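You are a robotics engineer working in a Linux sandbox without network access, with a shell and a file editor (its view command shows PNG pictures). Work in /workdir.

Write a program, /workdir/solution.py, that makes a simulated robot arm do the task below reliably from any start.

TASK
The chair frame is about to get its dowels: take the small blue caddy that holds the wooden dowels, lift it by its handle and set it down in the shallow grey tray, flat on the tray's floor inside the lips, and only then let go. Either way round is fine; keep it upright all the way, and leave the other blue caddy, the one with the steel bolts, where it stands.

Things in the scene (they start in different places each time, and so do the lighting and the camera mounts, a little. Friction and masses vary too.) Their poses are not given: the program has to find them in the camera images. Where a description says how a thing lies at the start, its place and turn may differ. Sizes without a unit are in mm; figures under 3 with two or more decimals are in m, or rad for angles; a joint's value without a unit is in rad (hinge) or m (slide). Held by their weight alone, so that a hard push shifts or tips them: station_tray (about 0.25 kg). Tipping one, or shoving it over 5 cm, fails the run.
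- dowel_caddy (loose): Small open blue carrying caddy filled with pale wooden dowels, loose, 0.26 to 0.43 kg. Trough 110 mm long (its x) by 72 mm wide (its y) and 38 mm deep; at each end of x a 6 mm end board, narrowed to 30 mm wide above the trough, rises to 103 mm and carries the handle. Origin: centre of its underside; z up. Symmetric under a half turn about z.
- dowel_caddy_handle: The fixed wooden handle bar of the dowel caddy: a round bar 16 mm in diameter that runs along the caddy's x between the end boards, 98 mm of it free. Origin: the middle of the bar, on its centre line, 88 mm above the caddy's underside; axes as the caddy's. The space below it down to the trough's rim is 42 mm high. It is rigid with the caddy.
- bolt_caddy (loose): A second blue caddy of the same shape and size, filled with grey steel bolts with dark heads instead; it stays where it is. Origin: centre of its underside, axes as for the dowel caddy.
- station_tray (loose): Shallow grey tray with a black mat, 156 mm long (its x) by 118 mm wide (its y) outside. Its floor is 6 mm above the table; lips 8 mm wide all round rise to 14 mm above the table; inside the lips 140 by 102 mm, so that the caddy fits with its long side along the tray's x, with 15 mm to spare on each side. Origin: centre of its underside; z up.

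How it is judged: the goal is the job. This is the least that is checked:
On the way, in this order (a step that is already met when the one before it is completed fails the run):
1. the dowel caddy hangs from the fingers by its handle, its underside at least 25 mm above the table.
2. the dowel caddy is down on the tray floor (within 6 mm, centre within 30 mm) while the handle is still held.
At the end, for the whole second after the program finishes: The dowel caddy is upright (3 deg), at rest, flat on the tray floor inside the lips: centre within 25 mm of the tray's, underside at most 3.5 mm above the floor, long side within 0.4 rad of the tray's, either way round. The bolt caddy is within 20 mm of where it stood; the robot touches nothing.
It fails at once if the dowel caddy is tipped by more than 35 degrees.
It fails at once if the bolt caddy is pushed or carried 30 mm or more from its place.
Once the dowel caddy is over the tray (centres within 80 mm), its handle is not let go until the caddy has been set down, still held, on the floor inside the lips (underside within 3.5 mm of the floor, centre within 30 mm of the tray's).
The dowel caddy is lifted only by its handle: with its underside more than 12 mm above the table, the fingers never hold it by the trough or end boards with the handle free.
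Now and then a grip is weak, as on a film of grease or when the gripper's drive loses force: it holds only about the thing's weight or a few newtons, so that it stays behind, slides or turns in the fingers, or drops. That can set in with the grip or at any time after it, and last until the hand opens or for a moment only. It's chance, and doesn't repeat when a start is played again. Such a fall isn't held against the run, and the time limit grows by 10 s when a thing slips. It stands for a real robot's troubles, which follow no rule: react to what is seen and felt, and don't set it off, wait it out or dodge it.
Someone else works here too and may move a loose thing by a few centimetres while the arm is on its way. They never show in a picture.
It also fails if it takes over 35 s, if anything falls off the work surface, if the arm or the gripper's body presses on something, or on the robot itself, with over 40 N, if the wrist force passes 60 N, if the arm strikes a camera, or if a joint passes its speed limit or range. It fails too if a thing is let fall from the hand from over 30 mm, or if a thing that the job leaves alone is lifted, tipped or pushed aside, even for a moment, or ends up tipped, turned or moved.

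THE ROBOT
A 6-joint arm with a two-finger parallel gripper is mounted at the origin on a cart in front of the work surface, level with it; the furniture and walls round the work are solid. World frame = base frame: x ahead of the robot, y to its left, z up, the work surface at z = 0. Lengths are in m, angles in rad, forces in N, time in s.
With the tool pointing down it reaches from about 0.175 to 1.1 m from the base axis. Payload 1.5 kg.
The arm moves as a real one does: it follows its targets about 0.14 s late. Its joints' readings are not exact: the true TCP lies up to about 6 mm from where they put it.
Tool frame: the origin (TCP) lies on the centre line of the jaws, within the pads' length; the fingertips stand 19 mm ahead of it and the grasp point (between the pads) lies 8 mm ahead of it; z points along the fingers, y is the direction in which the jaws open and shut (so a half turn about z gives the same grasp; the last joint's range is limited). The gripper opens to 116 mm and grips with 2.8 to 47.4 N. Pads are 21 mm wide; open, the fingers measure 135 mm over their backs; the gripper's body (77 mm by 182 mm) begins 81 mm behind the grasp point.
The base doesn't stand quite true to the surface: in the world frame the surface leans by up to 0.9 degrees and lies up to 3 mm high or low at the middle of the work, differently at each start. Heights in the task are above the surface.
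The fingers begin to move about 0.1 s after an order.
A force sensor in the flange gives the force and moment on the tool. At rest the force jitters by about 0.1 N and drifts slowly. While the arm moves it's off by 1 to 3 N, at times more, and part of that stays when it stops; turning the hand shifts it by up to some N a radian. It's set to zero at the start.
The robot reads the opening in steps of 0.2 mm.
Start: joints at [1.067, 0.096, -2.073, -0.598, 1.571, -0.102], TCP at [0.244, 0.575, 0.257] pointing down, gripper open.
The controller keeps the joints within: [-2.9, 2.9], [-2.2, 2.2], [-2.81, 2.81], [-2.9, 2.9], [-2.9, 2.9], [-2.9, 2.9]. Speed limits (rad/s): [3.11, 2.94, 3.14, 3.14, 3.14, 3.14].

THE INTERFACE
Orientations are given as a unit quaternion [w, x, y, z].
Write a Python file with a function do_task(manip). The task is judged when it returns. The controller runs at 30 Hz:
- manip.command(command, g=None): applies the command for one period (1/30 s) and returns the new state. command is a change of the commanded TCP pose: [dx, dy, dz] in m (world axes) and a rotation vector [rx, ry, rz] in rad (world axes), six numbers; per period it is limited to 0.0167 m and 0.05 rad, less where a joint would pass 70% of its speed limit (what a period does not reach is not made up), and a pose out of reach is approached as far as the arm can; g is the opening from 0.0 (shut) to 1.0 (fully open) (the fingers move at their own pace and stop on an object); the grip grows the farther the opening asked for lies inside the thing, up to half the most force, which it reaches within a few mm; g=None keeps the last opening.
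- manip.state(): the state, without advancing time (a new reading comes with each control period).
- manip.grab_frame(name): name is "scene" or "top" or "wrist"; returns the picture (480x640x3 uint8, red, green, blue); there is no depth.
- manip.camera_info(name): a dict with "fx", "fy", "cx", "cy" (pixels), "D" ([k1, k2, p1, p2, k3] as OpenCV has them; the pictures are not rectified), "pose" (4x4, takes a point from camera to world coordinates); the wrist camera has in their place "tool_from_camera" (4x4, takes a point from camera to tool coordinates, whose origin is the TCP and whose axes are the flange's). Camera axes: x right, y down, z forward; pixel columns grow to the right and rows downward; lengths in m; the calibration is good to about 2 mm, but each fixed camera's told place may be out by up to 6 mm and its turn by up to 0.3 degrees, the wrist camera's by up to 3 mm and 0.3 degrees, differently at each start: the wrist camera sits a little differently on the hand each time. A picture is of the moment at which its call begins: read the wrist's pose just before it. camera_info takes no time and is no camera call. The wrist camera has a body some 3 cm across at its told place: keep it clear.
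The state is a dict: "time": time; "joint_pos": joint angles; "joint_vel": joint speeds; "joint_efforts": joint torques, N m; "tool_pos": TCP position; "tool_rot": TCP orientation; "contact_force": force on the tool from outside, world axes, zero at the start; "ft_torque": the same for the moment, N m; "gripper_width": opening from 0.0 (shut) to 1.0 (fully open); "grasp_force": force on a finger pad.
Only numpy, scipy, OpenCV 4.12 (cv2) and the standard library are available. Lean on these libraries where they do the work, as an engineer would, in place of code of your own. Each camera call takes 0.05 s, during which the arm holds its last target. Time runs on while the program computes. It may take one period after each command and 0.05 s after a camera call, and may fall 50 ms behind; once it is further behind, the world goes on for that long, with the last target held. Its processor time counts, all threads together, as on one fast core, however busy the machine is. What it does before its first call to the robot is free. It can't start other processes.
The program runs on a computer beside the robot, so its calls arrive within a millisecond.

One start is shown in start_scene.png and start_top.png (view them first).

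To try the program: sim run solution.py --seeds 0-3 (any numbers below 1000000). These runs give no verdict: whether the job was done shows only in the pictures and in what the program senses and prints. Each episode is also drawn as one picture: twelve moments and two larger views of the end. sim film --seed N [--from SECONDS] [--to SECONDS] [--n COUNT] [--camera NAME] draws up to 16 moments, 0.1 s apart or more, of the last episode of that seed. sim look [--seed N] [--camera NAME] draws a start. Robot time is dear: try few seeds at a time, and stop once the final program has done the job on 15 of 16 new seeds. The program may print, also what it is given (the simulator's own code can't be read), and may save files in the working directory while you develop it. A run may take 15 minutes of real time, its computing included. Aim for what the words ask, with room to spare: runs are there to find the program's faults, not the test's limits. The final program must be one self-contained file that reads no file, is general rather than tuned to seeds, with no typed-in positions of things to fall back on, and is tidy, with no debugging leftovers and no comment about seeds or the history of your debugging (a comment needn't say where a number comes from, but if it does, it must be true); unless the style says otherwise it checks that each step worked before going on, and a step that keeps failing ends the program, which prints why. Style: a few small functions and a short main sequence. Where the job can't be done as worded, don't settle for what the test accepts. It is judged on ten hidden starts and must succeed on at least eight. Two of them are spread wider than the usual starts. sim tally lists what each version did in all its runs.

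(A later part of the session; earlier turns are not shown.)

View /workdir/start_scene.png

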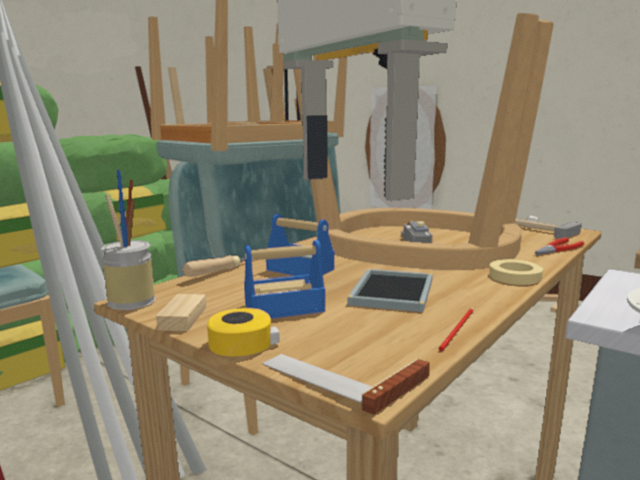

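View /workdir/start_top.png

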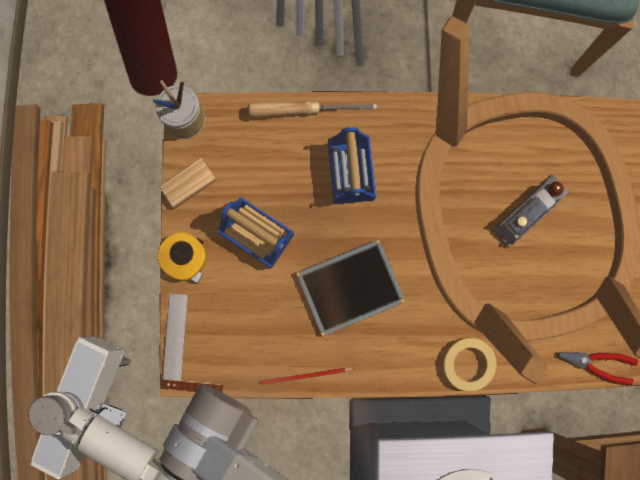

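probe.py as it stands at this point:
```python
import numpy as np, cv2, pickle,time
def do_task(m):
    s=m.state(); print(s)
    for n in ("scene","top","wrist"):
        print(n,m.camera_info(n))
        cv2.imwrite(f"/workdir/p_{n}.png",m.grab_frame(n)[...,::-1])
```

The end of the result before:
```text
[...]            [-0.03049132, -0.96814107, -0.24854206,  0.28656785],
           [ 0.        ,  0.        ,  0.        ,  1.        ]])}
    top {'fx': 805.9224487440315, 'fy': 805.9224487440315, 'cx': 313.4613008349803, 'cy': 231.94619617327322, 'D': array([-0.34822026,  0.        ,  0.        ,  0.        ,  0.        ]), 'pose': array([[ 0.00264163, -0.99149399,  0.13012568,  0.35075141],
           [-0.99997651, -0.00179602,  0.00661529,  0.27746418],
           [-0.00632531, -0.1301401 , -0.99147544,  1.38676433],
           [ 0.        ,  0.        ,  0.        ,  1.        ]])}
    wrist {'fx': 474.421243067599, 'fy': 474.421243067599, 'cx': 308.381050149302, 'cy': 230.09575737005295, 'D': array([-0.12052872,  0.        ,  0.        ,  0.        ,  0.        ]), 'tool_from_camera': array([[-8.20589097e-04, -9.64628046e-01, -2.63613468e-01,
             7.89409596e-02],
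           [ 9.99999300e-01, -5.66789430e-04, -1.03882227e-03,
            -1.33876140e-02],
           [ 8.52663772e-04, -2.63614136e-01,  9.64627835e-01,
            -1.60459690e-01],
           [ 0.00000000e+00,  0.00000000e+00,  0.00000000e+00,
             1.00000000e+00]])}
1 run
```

```bash
cd /workdir; for s in 1 2 3 4 5 6 7 8 9 10 11 12; do sim look --seed $s --camera top; done; ls pics
```

View /workdir/p_wrist.png

```text
picture: /workdir/pics/look_1.png
picture: /workdir/pics/look_2.png
picture: /workdir/pics/look_3.png
picture: /workdir/pics/look_4.png
picture: /workdir/pics/look_5.png
picture: /workdir/pics/look_6.png
picture: /workdir/pics/look_7.png
picture: /workdir/pics/look_8.png
picture: /workdir/pics/look_9.png
picture: /workdir/pics/look_10.png
picture: /workdir/pics/look_11.png
picture: /workdir/pics/look_12.png
look_1.png
look_10.png
look_11.png
look_12.png
look_2.png
look_3.png
look_4.png
look_5.png
look_6.png
look_7.png
look_8.png
look_9.png
```

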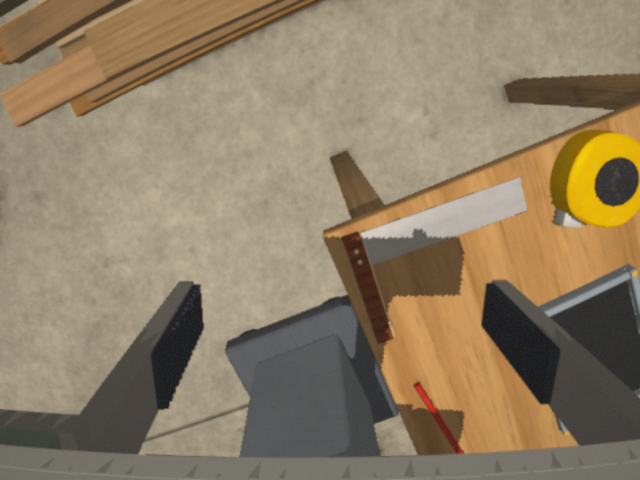

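```bash
cd /workdir; python3 -c "
import cv2,numpy as np
I=[cv2.imread(f'pics/look_{i}.png') for i in range(1,13)];print(I[0].shape)
I=[i[40:420,120:560] for i in I]
cv2.imwrite('m.png',np.vstack([np.hstack(I[i:i+4]) for i in (0,4,8)]))"
```

View /workdir/m.png

```text
(480, 640, 3)
```

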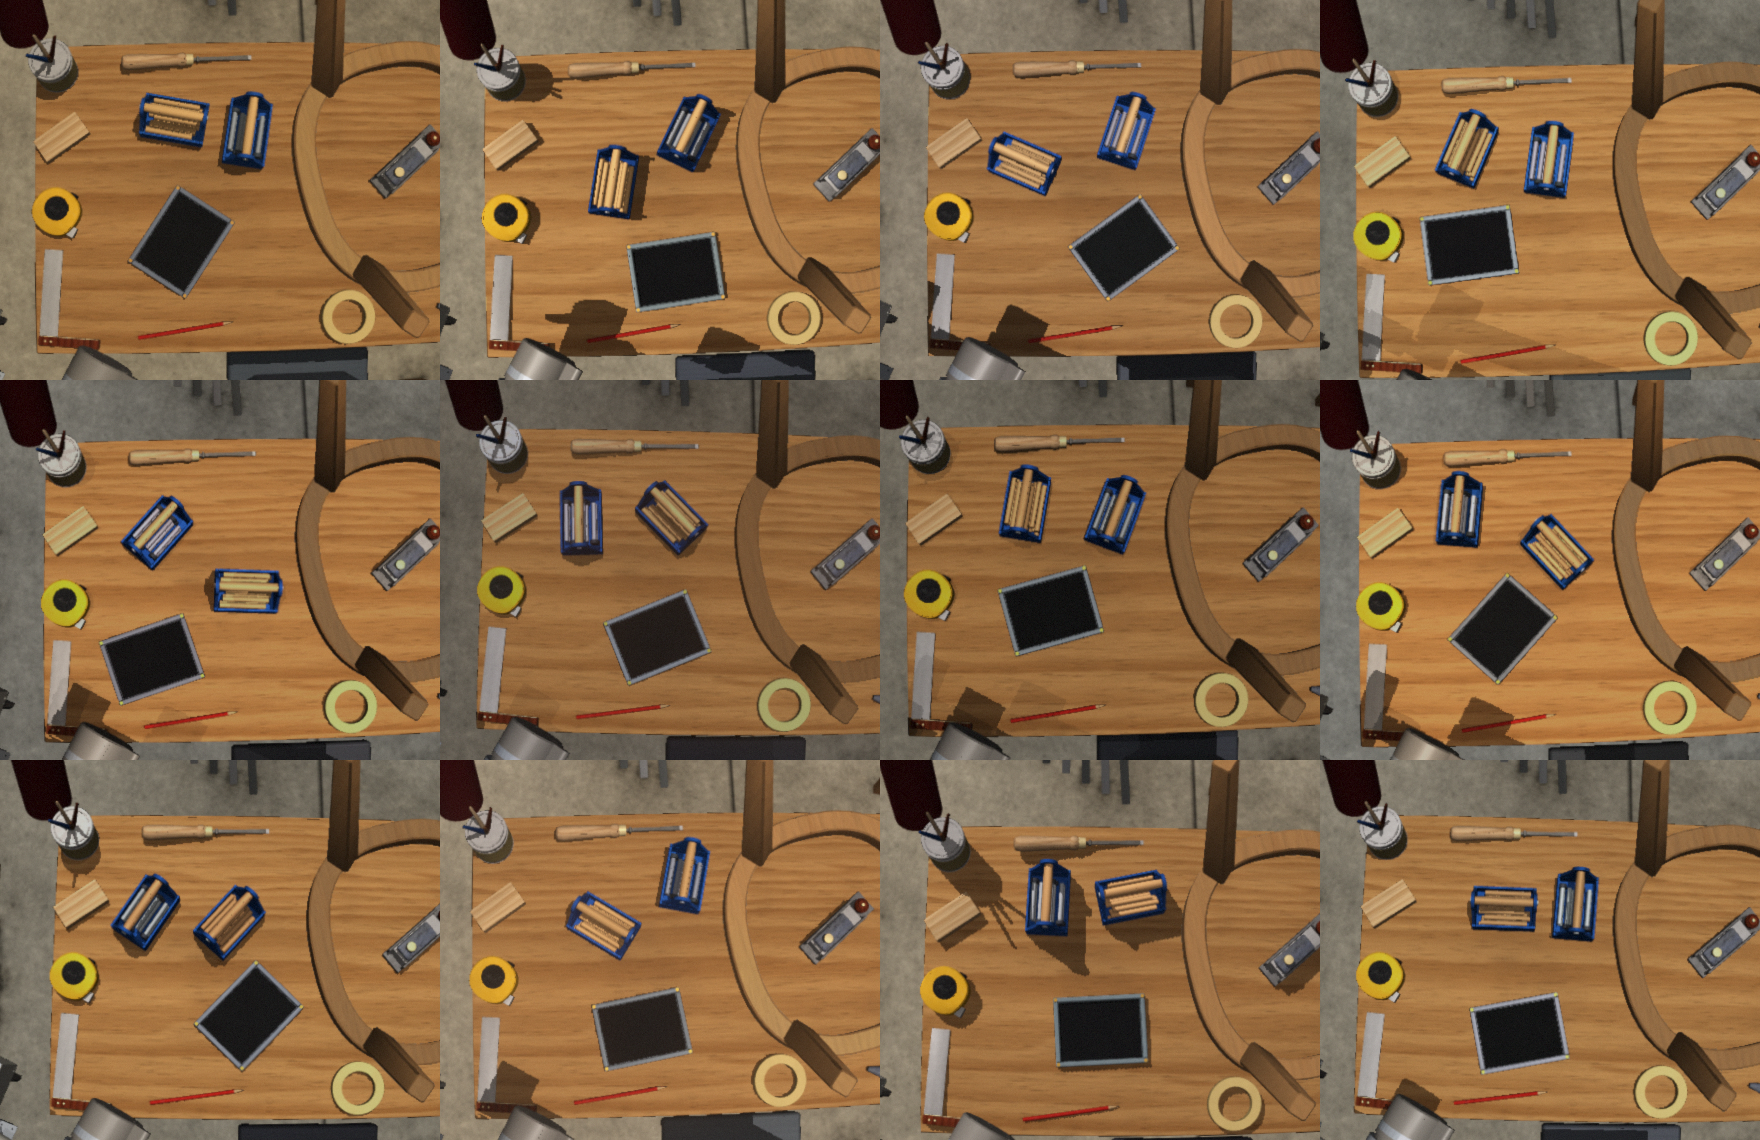

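```bash
cd /workdir; mkdir -p data; cat > rec.py <<'E'
import pickle, numpy as np
class Rec:
    def __init__(s,m): s.m=m; s.frames=[]; s.log=[]
    def command(s,c,g=None):
        st=s.m.command(c,g); s.log.append((np.array(c),g,st)); return st
    def state(s): return s.m.state()
    def camera_info(s,n): return s.m.camera_info(n)
    def grab_frame(s,n):
        st=s.m.state(); im=s.m.grab_frame(n); s.frames.append((n,st,s.m.camera_info(n),im)); return im
    def save(s):
        key="%.4f"%s.m.camera_info("top")["pose"][0,3]
        pickle.dump((s.frames,s.log),open(f"/workdir/data/{key}.pkl","wb")); print("saved",key)
E
cat > probe.py <<'E'
import sys; sys.path.insert(0,"/workdir")
import numpy as np, cv2
from scipy.spatial.transform import Rotation as R
from rec import Rec
def back(ci,px,z):
    K=np.array([[ci['fx'],0,ci['cx']],[0,ci['fy'],ci['cy']],[0,0,1]])
    n=cv2.undistortPoints(np.float64(px).reshape(-1,1,2),K,ci['D']).reshape(-1,2)
    d=np.c_[n,np.ones(len(n))]@ci['pose'][:3,:3].T;o=ci['pose'][:3,3]
    return o+d*((z-o[2])/d[:,2:])
def do_task(m0):
    m=Rec(m0)
    im=m.grab_frame("top"); ci=m.camera_info("top")
    h=back(ci,[[229,213],[276,243]],0.088); t=back(ci,[[297,275],[378,241],[403,297],[323,333]],0.014)
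    print(h,t, back(ci,[[452,135],[490,315],[420,210],[180,258]],0.03))
    c=h.mean(0); d=h[0]-h[1]; yaw=np.arctan2(d[1],d[0])
    tc=t.mean(0); d=t[0]-t[1]; ty=np.arctan2(d[1],d[0])
    s=m.state(); P=[s['tool_pos'].copy(),R.from_quat(s['tool_rot'],scalar_first=True)]
    def go(p,y,T,g=None):
        r=R.from_euler('z',y)*R.from_euler('x',np.pi); dr=(r*P[1].inv()).as_rotvec(); dp=np.array(p)-P[0]
        u=np.diff(.5-.5*np.cos(np.linspace(0,np.pi,int(T*30)+1)))
        for k in u: m.command(np.r_[dp*k,dr*k],g)
        for k in range(12): s=m.command(np.zeros(6),g)
        P[:]=np.array(p),r
        print(round(s['time'],2),(s['tool_pos']-p).round(4),s['contact_force'].round(2),s['grasp_force'],s['gripper_width'],s['joint_pos'].round(2))
        for n in ('wrist','scene','top'): m.grab_frame(n)
    go([*tc[:2],.22],ty,2)
    go([*c[:2],.2],yaw,1.5,.72)
    go([*c[:2],.14],yaw,.6)
    go([*c[:2],.085],yaw,.6)
    go([*c[:2],.085],yaw,.6,0)
    go([*c[:2],.135],yaw,.8)
    go([*tc[:2],.135],ty,1.6)
    go([*tc[:2],.11],ty,.6)
    go([*tc[:2],.089],ty,1.5)
    go([*tc[:2],.089],ty,.4,.7)
    go([*tc[:2],.2],ty,1)
    m.save()
E
python3 - <<'E'
import cv2
cv2.imwrite('/workdir/m.png',cv2.resize(cv2.imread('/workdir/p_top.png')[100:360,180:440],None,fx=4,fy=4,interpolation=cv2.INTER_CUBIC))
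E
```

View /workdir/m.png

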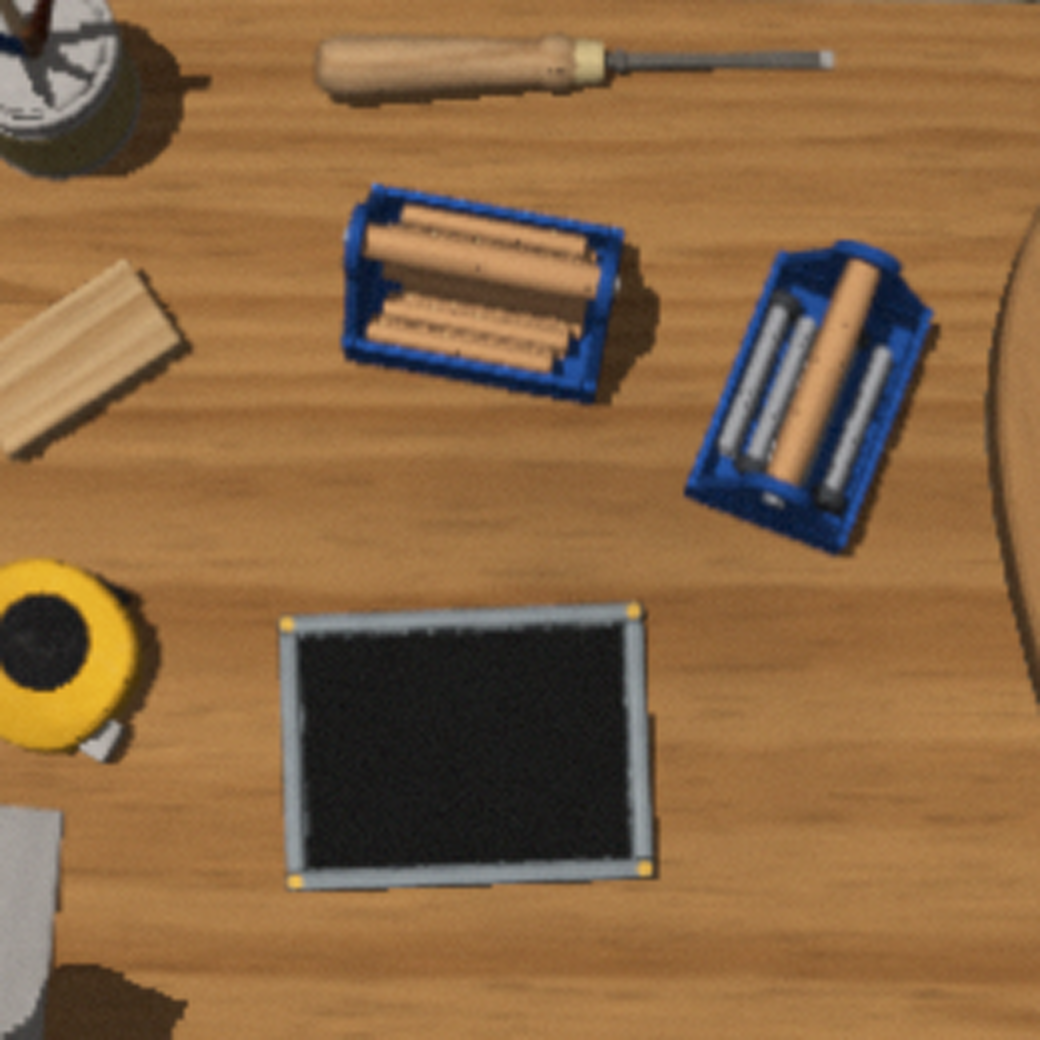

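```bash
cd /workdir; sed -i 's/\[\[229,213\],\[276,243\]\]/[[270.2,159.2],[330.2,169.7]]/; s/\[\[297,275\],\[378,241\],\[403,297\],\[323,333\]\]/[[251.6,255.7],[338,252.2],[340.7,316.7],[253.4,320]]/' probe.py; sim run probe.py --seeds 0; python3 - <<'E'
import pickle,glob,cv2,numpy as np
F,L=pickle.load(open(glob.glob('data/*')[0],'rb'))
W=[f[3][...,::-1] for f in F if f[0]=='wrist']
cv2.imwrite('m.png',np.vstack([np.hstack([W[j] for j in r]) for r in ((0,1,2),(3,5,6),(7,8,10))]))
W=[f[3][...,::-1] for f in F if f[0]=='scene'];T=[f[3][...,::-1] for f in F if f[0]=='top'][1:]
cv2.imwrite('m2.png',np.vstack([np.hstack([X[j] for j in (3,6,8)]) for X in (W,T)]))
E
```

View /workdir/m.png

View /workdir/m2.png

```text
seed 0: ran (18.6 s)
  peaks (forces smoothed over 0.04 s; joint_speed as a share of its limit): {'wrist_N': 6.64, 'joint_speed': 0.25}
  printed:
    [[0.64227829 0.35791513 0.088     ]
     [0.62456298 0.25885816 0.088     ]] [[0.4896098  0.39268637 0.014     ]
     [0.49600431 0.244497   0.014     ]
     [0.38556409 0.2398937  0.014     ]
     [0.37932669 0.38862184 0.014     ]] [[ 0.70050785  0.04432552  0.03      ]
     [ 0.38622058 -0.01554891  0.03      ]
     [ 0.56708071  0.10404258  0.03      ]
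     [ 0.4834767   0.51459661  0.03      ]]
    2.45 [-0.      0.0007  0.0011] [-3.01  0.42 -0.16] 0.0 0.9992932253059819 [ 0.51 -0.02 -2.29 -0.7   1.57 -1.11]
    4.5 [-0.0002  0.0004  0.0009] [-1.38  0.22 -0.02] 0.0 0.7207291846233408 [ 0.36  0.32 -1.93 -0.69  1.57 -1.03]
    5.65 [0.0003 0.0006 0.0006] [-1.64  0.26  0.24] 0.0 0.7207291846233408 [ 0.36  0.42 -1.96 -0.81  1.57 -1.03]
    6.8 [ 0.0001 -0.0001  0.0003] [-1.53  0.37  0.43] 0.0 0.7207291846233408 [ 0.36  0.51 -1.97 -0.92  1.57 -1.03]
    7.95 [ 0.0001 -0.0001  0.0003] [-1.27  0.47 -0.9 ] 23.699947893619537 0.11643682123771763 [ 0.36  0.51 -1.97 -0.92  1.57 -1.03]
    9.3 [-0.0001  0.0005  0.0005] [-1.48 -0.07 -2.77] 23.69994431734085 0.11643682123771763 [ 0.36  0.43 -1.96 -0.82  1.57 -1.03]
    11.45 [0.0007 0.0005 0.0009] [-2.8   0.04 -2.91] 23.700057864189148 0.11643682123771763 [ 0.51  0.16 -2.35 -0.93  1.57 -1.11]
    12.6 [-0.0001  0.0006  0.0007] [-2.46  0.06 -2.35] 23.699989020824432 0.11643682123771763 [ 0.51  0.22 -2.36 -1.    1.57 -1.11]
    14.65 [0.0005 0.0009 0.0015] [-4.85 -1.22  6.48] 23.699694871902466 0.11643682123771763 [ 0.51  0.27 -2.36 -1.06  1.57 -1.11]
    15.6 [0.0003 0.0008 0.0009] [-3.02 -0.37  0.52] 0.0 0.6986209274263059 [ 0.51  0.27 -2.36 -1.06  1.57 -1.11]
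    17.15 [-0.0006  0.0001 -0.0006] [-3.03 -0.34 -0.17] 0.0 0.7000948112394415 [ 0.51  0.02 -2.31 -0.75  1.57 -1.11]
    saved 0.3508
seed 0 drawn, picture: /workdir/pics/film_2_0.png
1 run
```

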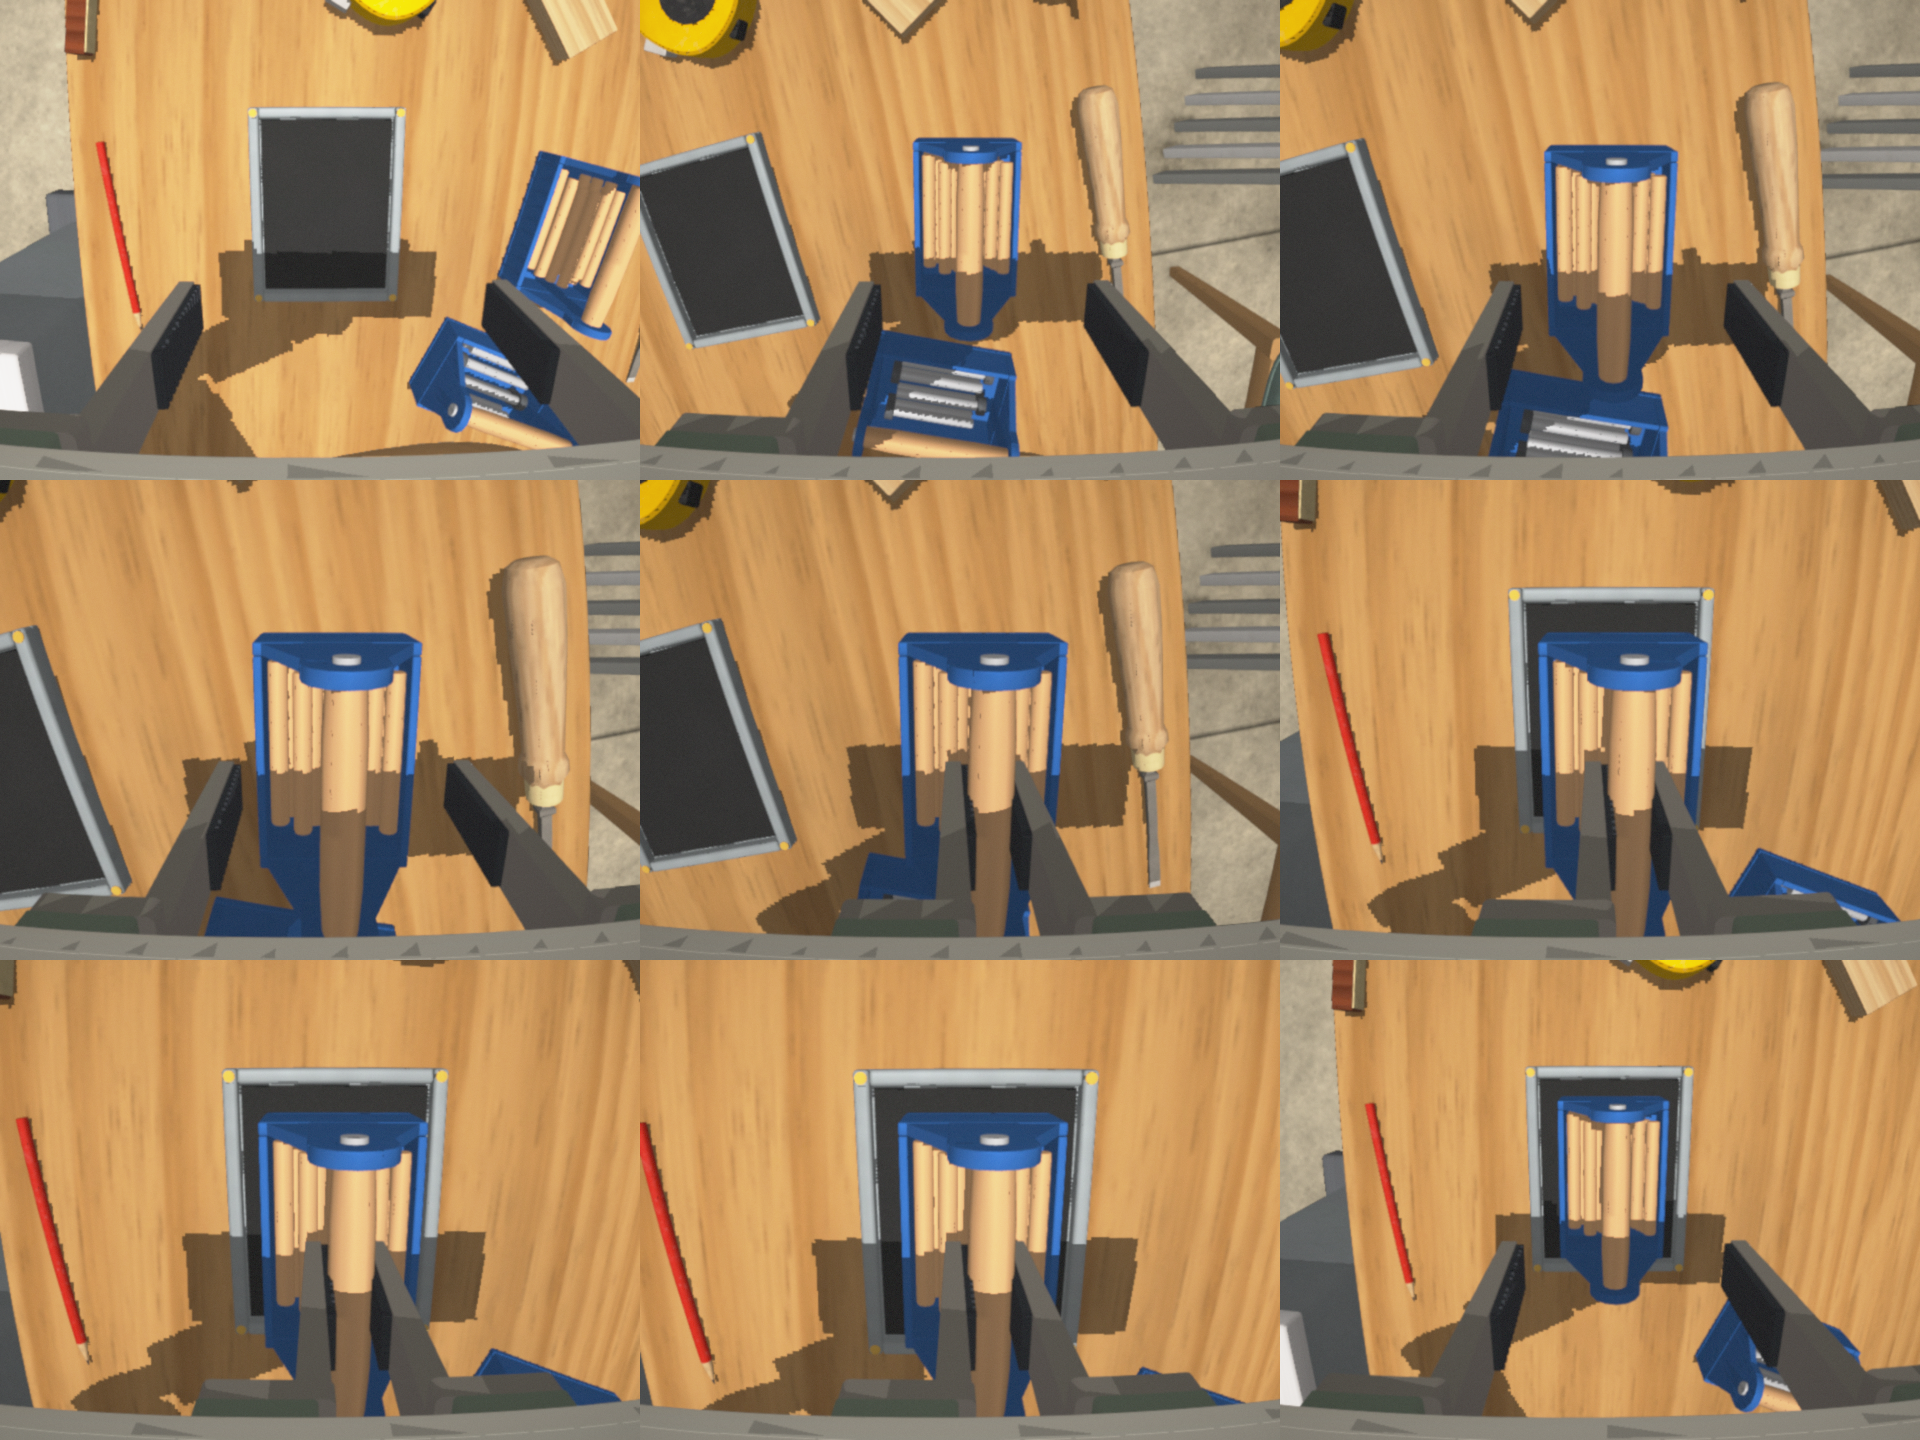

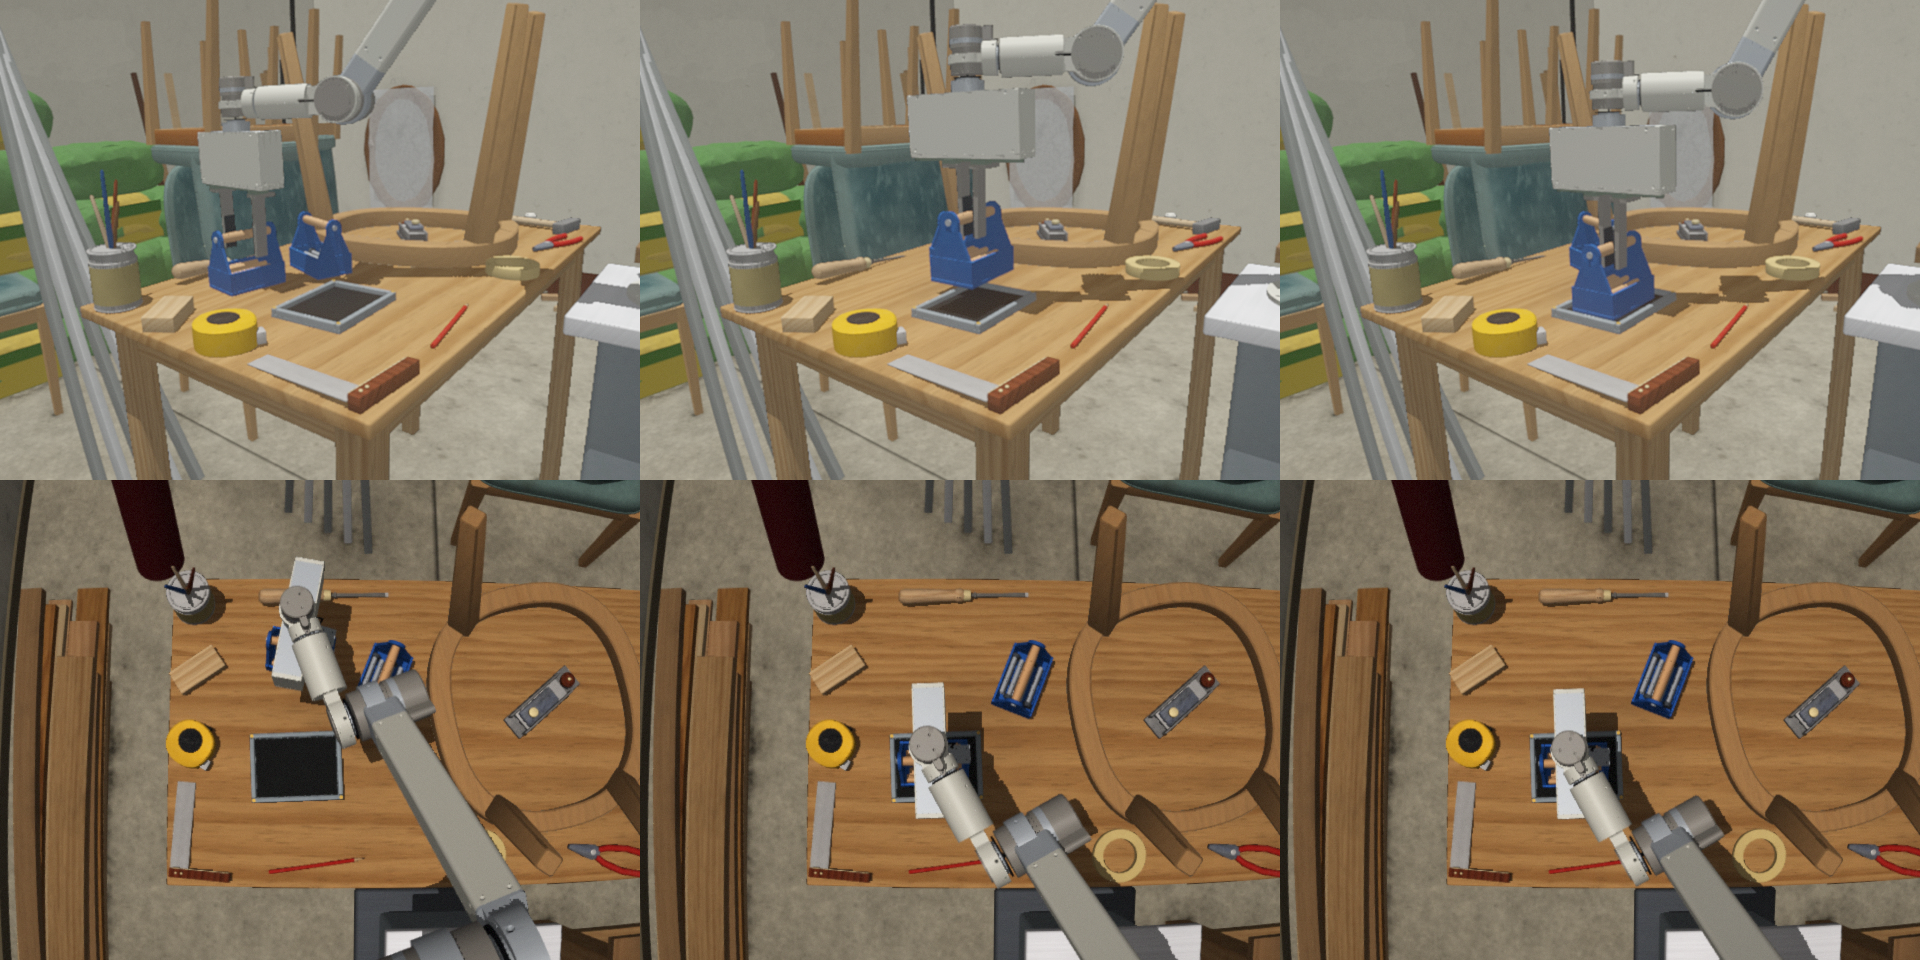

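```bash
cd /workdir; cat > solution.py <<'E'
"""Carry the dowel caddy by its handle into the tray.

A pose is [x, y, z, roll, pitch, yaw] in the world. The hand's pose is written so that zero
roll and pitch means fingers straight down; its x axis then lies along a grasped handle.
"""
from collections import namedtuple
from itertools import product

import cv2
import numpy as np
from scipy.ndimage import map_coordinates
from scipy.optimize import least_squares
from scipy.spatial.transform import Rotation

cv2.setNumThreads(1)

RATE = 30
FLIP = np.diag([1.0, -1.0, -1.0, 1.0])  # between the tool frame (z down) and the hand's (z up)
FULL_OPENING = 0.116
OPEN, SHUT = 0.7, 0.0
CADDY_HALF = np.array([0.055, 0.036])
TRAY_HALF = np.array([0.078, 0.059])
TRAY_FLOOR = 0.006
GRIP_HEIGHT = 0.085  # TCP over the caddy's underside: the bar lies well up between the pads
LOOK_HEIGHT = 0.200  # likewise, for a wide view
NEAR_HEIGHT = 0.140  # likewise, with the fingertips just clear of the end boards
CARRY_HEIGHT = 0.055  # the caddy's underside over the table: clears the lips, short fall
OVER_HEIGHT = 0.135  # likewise, where there is no way round the bolt caddy
WRIST_TURN_LIMIT = 2.6
ATTEMPTS = 4

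# Standard deviations of a fitted pose about its first guess.
FLAT = np.array([0.02, 0.02, 0.002, 0.003, 0.003, 0.3])
FREE = np.array([0.02, 0.02, 0.020, 0.100, 0.100, 0.3])


class StepFailed(Exception):
    """A step did not have its effect."""


# ---------------------------------------------------------------- geometry

def matrix(pose):
    m = np.eye(4)
    m[:3, :3] = Rotation.from_euler("xyz", pose[3:]).as_matrix()
    m[:3, 3] = pose[:3]
    return m


def pose_of(m, near_yaw):
    """The pose of a 4x4 matrix, with the yaw unwrapped to lie near near_yaw."""
    pose = np.r_[m[:3, 3], Rotation.from_matrix(m[:3, :3]).as_euler("xyz")]
    pose[5] += 2 * np.pi * np.round((near_yaw - pose[5]) / (2 * np.pi))
    return pose


def facing(pose, yaw):
    """Of a symmetric thing's two equal poses, the one whose yaw is nearer to yaw."""
    half_turns = np.round((yaw - pose[5]) / np.pi)
    sign = (-1.0) ** half_turns
    return np.r_[pose[:3], sign * pose[3:5], pose[5] + half_turns * np.pi]


def above(pose, height):
    """The level pose that lies height above pose."""
    return np.r_[pose[:2], pose[2] + height, 0.0, 0.0, pose[5]]


def tilt(pose):
    return np.hypot(pose[3], pose[4])


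def placed(points, m):
    return points @ m[:3, :3].T + m[:3, 3]


def box(xs, ys, zs):
    return np.array(list(product(xs, ys, zs)))


def end_board(x):
    """The tapered part and the round top of the end board whose outer face is at x."""
    xs = (x, x - np.sign(x) * 0.006)
    taper = np.vstack([box(xs, (-0.036, 0.036), [0.038]), box(xs, (-0.015, 0.015), [0.088])])
    top = [(u, 0.015 * np.cos(a), 0.088 + 0.015 * np.sin(a))
           for u in xs for a in np.linspace(0, np.pi, 9)]
    return [np.vstack([taper, top])]


# ---------------------------------------------------------------- vision

# parts: convex pieces of the shape; rim: height of the rectangle of half size `half` that is
# searched for; paint: weights of (blue, grey, wood) inside, on and around that rectangle's rim.
Thing = namedtuple("Thing", "name parts half rim paint")
CADDY_PARTS = [box((-0.055, 0.055), (-0.036, 0.036), (0, 0.038)),
               *end_board(0.055), *end_board(-0.055)]
DOWELS = Thing("dowel caddy", CADDY_PARTS, CADDY_HALF, 0.038,
               [(0, -1, 1), (1, -1, -1), (-1, 0, 0)])
BOLTS = Thing("bolt caddy", CADDY_PARTS, CADDY_HALF, 0.038,
              [(0.5, 1, -0.5), (1, -1, -1), (-1, 0, 0)])
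TRAY = Thing("tray", [box((-0.078, 0.078), (-0.059, 0.059), (0, 0.014))], TRAY_HALF, 0.014,
             [(0, 1, -1), (0, 1, -1), (0, -1, 1)])


class View:
    """A rectified picture, kept as each pixel's warmth: blue < 0, grey 0, wood > 0, hidden NaN."""

    def __init__(self, image, info, world_from_camera):
        k = np.array([[info["fx"], 0, info["cx"]], [0, info["fy"], info["cy"]], [0, 0, 1]])
        image = cv2.undistort(image, k, np.asarray(info["D"])).astype(np.float32)
        red, blue = image[..., 0], image[..., 2]
        self.warmth = cv2.GaussianBlur((red - blue) / (red + blue + 40), (3, 3), 0)
        self.projection = k @ np.linalg.inv(world_from_camera)[:3]

    def project(self, points):
        p = placed(points, self.projection)
        return p[:, :2] / p[:, 2:]

    def hide(self, parts, m):
        """Disregard the pixels covered by convex parts placed at m."""
        mask = np.zeros(self.warmth.shape, np.uint8)
        for part in parts:
            hull = cv2.convexHull(self.project(placed(part, m)).round().astype(np.int32))
            cv2.fillConvexPoly(mask, hull, 1)
        self.warmth[cv2.dilate(mask, np.ones((5, 5), np.uint8)) > 0] = np.nan

    def colours(self):
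        w = self.warmth
        return np.dstack([w < -0.22, (w >= -0.22) & (w < 0.15), w >= 0.15]).astype(np.float32)

    def likeness(self, thing):
        """Per pixel, from 0 to 1, how much it has the colour of the thing's outside."""
        if thing is not TRAY:
            return np.clip((-0.05 - self.warmth) / 0.3, 0, 1)
        blue = cv2.dilate(np.uint8(self.warmth < -0.25), np.ones((5, 5), np.uint8))
        return np.where(blue, np.nan, np.clip((0.28 - self.warmth) / 0.24, 0, 1))


def template(thing, yaw, cell):
    """The thing's rim seen from above, as weights on (blue, grey, wood); a full match sums to 1."""
    n = int((np.hypot(*thing.half) + 0.016) / cell)
    x, y = np.meshgrid(*[np.arange(-n, n + 1) * cell] * 2)
    c, s = np.cos(yaw), np.sin(yaw)
    out = np.maximum(abs(c * x + s * y) - thing.half[0], abs(c * y - s * x) - thing.half[1])
    zones = (out < -0.010, (out > -0.006) & (out < 0), (out > 0.002) & (out < 0.012))
    return sum(np.float32(zone[..., None] * np.array(paint) / (3 * zone.sum()))
               for zone, paint in zip(zones, thing.paint))


def search(view, thing, centre, reach, cell):
    """The level pose within reach of centre, at any yaw, that best matches the thing's colours."""
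    margin = template(thing, 0, cell).shape[0] // 2
    n = int(reach / cell)
    corner = centre[:2] - (n + margin) * cell
    plane = np.array([[cell, 0, corner[0]], [0, cell, corner[1]],
                      [0, 0, centre[2] + thing.rim], [0, 0, 1]])
    plan = cv2.warpPerspective(view.colours(), view.projection @ plane, (2 * (n + margin) + 1,) * 2,
                               flags=cv2.INTER_LINEAR | cv2.WARP_INVERSE_MAP)
    matches = []
    for yaw in np.radians(np.arange(0, 180, 6)):
        scores = cv2.matchTemplate(plan, template(thing, yaw, cell), cv2.TM_CCORR)
        _, score, _, at = cv2.minMaxLoc(scores)
        matches.append((score, *(centre[:2] + (np.array(at) - n) * cell), centre[2], 0, 0, yaw))
    return np.array(max(matches)[1:])


def outline(view, thing, pose):
    """Points along the outlines of the thing's parts, and the inward normals in the picture."""
    points, normals = [], []
    for part in thing.parts:
        pixels = view.project(placed(part, matrix(pose)))
        hull = cv2.convexHull(np.float32(pixels), returnPoints=False).ravel()
        for a, b in zip(hull, np.roll(hull, -1)):
            side = pixels[b] - pixels[a]
            count = int(np.linalg.norm(side) / 4 + 0.5)
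            for share in (np.arange(count) + 0.5) / max(count, 1):
                points.append(part[a] + share * (part[b] - part[a]))
                normals.append(np.array([-side[1], side[0]]) / np.linalg.norm(side))
    return np.array(points), np.array(normals)


def fit(view, thing, guess, spread):
    """Fit the thing's outline to the picture's edges. Returns the pose and the share matched."""
    likeness = view.likeness(thing)
    pose = guess
    for reach in (14, 8, 4):
        points, normals = outline(view, thing, pose)
        start = view.project(placed(points, matrix(pose)))
        steps = np.arange(-reach - 1, reach + 1.25, 0.5)
        probes = start[:, None] + steps[:, None] * normals[:, None]
        profile = map_coordinates(likeness, probes.T[::-1], order=1, cval=np.nan).T
        rise = np.nan_to_num(profile[:, 4:] - profile[:, :-4])
        best = np.argmax(rise * (1 - 0.4 * abs(steps[2:-2]) / reach), axis=1)
        found = rise[np.arange(len(best)), best] > 0.3
        edges = start + steps[2:-2][best, None] * normals

        def misfit(p):
            return ((view.project(placed(points, matrix(p))) - edges) * normals).sum(1)[found]

        pose = least_squares(lambda p: np.r_[misfit(p), (p - guess) / spread * 2], pose,
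                             x_scale=spread, loss="soft_l1", f_scale=reach / 8, max_nfev=12).x
    return pose, np.sum(abs(misfit(pose)) < 1.5) / len(points)
E
cat > off.py <<'E'
import pickle,sys,time,glob,cv2,numpy as np
from solution import *
np.set_printoptions(precision=4,suppress=True,linewidth=150)
F,L=pickle.load(open('data/0.3508.pkl','rb'))
def tool(st):
    m=np.eye(4);m[:3,:3]=Rotation.from_quat(st['tool_rot'],scalar_first=True).as_matrix();m[:3,3]=st['tool_pos'];return m
def mk(f):
    n,st,ci,im=f
    v=View(im,ci,ci['pose'] if n!='wrist' else tool(st)@ci['tool_from_camera'])
    v.img=cv2.undistort(im,np.array([[ci["fx"], 0, ci["cx"]], [0, ci["fy"], ci["cy"]], [0, 0, 1]]),ci['D'])[...,::-1].copy()
    return v
def draw(v,th,p,s=3):
    if v.img.shape[0]==480: v.img=cv2.resize(v.img,None,fx=s,fy=s,interpolation=cv2.INTER_CUBIC)
    for q in v.project(placed(outline(v,th,p)[0],matrix(p))): cv2.circle(v.img,tuple(((q+.5)*s-.5).round().astype(int)),2,(0,0,255),-1)
if __name__=="__main__":
    v=mk(F[0]); R={}
    for th in (DOWELS,BOLTS,TRAY):
        t=time.process_time(); g=search(v,th,np.array([.53,.287,0]),.3,.003); t1=time.process_time(); p,q=fit(v,th,g,FLAT); print(th.name,g,p,q,t1-t,time.process_time()-t1); R[th.name]=p; draw(v,th,p)
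    out=[v.img[300:1100,550:1350]]
    W=[f for f in F if f[0]=='wrist']
    for i in (1,2,3,10):
        v=mk(W[i]);t=time.process_time(); g=search(v,DOWELS,R['dowel caddy' if i<10 else 'tray'],.07,.002); t1=time.process_time(); p,q=fit(v,DOWELS,g,FREE); print(i,g,p,q,t1-t,time.process_time()-t1); draw(v,DOWELS,p); out.append(v.img[400:1350,600:1400][:800] if i!=3 else v.img[400:1200,600:1400])
    v=mk(W[1]);draw(v,DOWELS,fit(v,DOWELS,R['dowel caddy'],FREE)[0]); v=mk(W[2]);draw(v,DOWELS,fit(v,DOWELS,R['dowel caddy'],FREE)[0]); out.append(v.img[600:1400,600:1400])
    cv2.imwrite('m.png',np.vstack([np.hstack(out[:3]),np.hstack(out[3:])]))
    for c,g,s in L:
        if 12.6<s['time']<15 and int(s['time']*30)%3==0: print(round(s['time'],2),s['tool_pos'][2].round(4),s['contact_force'])
E
python3 off.py
```

View /workdir/m.png

```text
dowel caddy [0.632  0.311  0.     0.     0.     1.3614] [ 0.6328  0.3095 -0.0009 -0.0003 -0.0005  1.4016] 0.7227722772277227 0.16102014999999992 0.015014199999999978
bolt caddy [0.584  0.17   0.     0.     0.     2.7227] [ 0.5844  0.1692 -0.0003  0.      0.0002  2.7637] 0.6018518518518519 0.16001330999999985 0.011970660000000022
tray [0.437  0.317  0.     0.     0.     1.5708] [ 0.4375  0.3164  0.0001 -0.     -0.      1.612 ] 0.9 0.20066118 0.011125209999999885
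1 [ 0.6308  0.3055 -0.0009  0.      0.      1.3614] [0.6311 0.3069 0.0031 0.0128 0.0035 1.3905] 0.548 0.09462006999999995 0.017970760000000086
2 [ 0.6328  0.3075 -0.0009  0.      0.      1.3614] [0.6316 0.3073 0.0028 0.0081 0.0018 1.391 ] 0.49517684887459806 0.09506363900000014 0.020628069999999887
3 [ 0.6328  0.3075 -0.0009  0.      0.      1.3614] [ 0.6323  0.307   0.0045 -0.0106 -0.0005  1.3917] 0.5 0.09241783999999997 0.023312679999999864
10 [0.4395 0.3164 0.0001 0.     0.     1.6755] [ 0.4391  0.3175  0.0138 -0.0043 -0.0019  1.6124] 0.5517241379310345 0.08915276000000016 0.020168430000000015
12.82 0.1107 [-2.7887  0.1091 -2.6665]
12.92 0.1107 [-2.8729  0.0894 -2.5244]
13.02 0.1109 [-2.3858  0.072  -2.35  ]
13.12 0.1101 [-2.7448  0.1994 -2.3411]
13.22 0.1087 [-2.8276 -0.0574 -2.2394]
13.32 0.1072 [-2.6102 -0.4613 -2.4339]
13.42 0.105 [-2.8776  0.3205 -2.2959]
13.52 0.1027 [-3.0285  0.604  -2.2147]
13.62 0.1005 [-2.7487  0.1798 -2.6386]
13.72 0.0984 [-2.8566  0.1258 -2.595 ]
13.82 0.0963 [-2.5353 -0.2117 -2.47  ]
13.92 0.0944 [-3.141  -0.0373 -2.4489]
14.02 0.0927 [-2.9121  0.1531 -2.1672]
14.12 0.0914 [-2.5667 -0.1156 -2.2145]
14.22 0.0905 [-3.3844 -0.0659 -0.3772]
14.32 0.0905 [-4.1213 -0.5037  3.3672]
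14.42 0.0905 [-4.1573 -0.4552  4.3382]
14.52 0.0905 [-4.5665 -0.8345  5.2281]
14.62 0.0905 [-4.7548 -1.1821  6.6469]
14.83 0.0905 [-5.0526 -1.2501  6.4777]
14.9 0.0905 [-4.9937 -1.2844  6.5882]
14.93 0.0903 [-2.9616 -0.2328 -0.2414]
```

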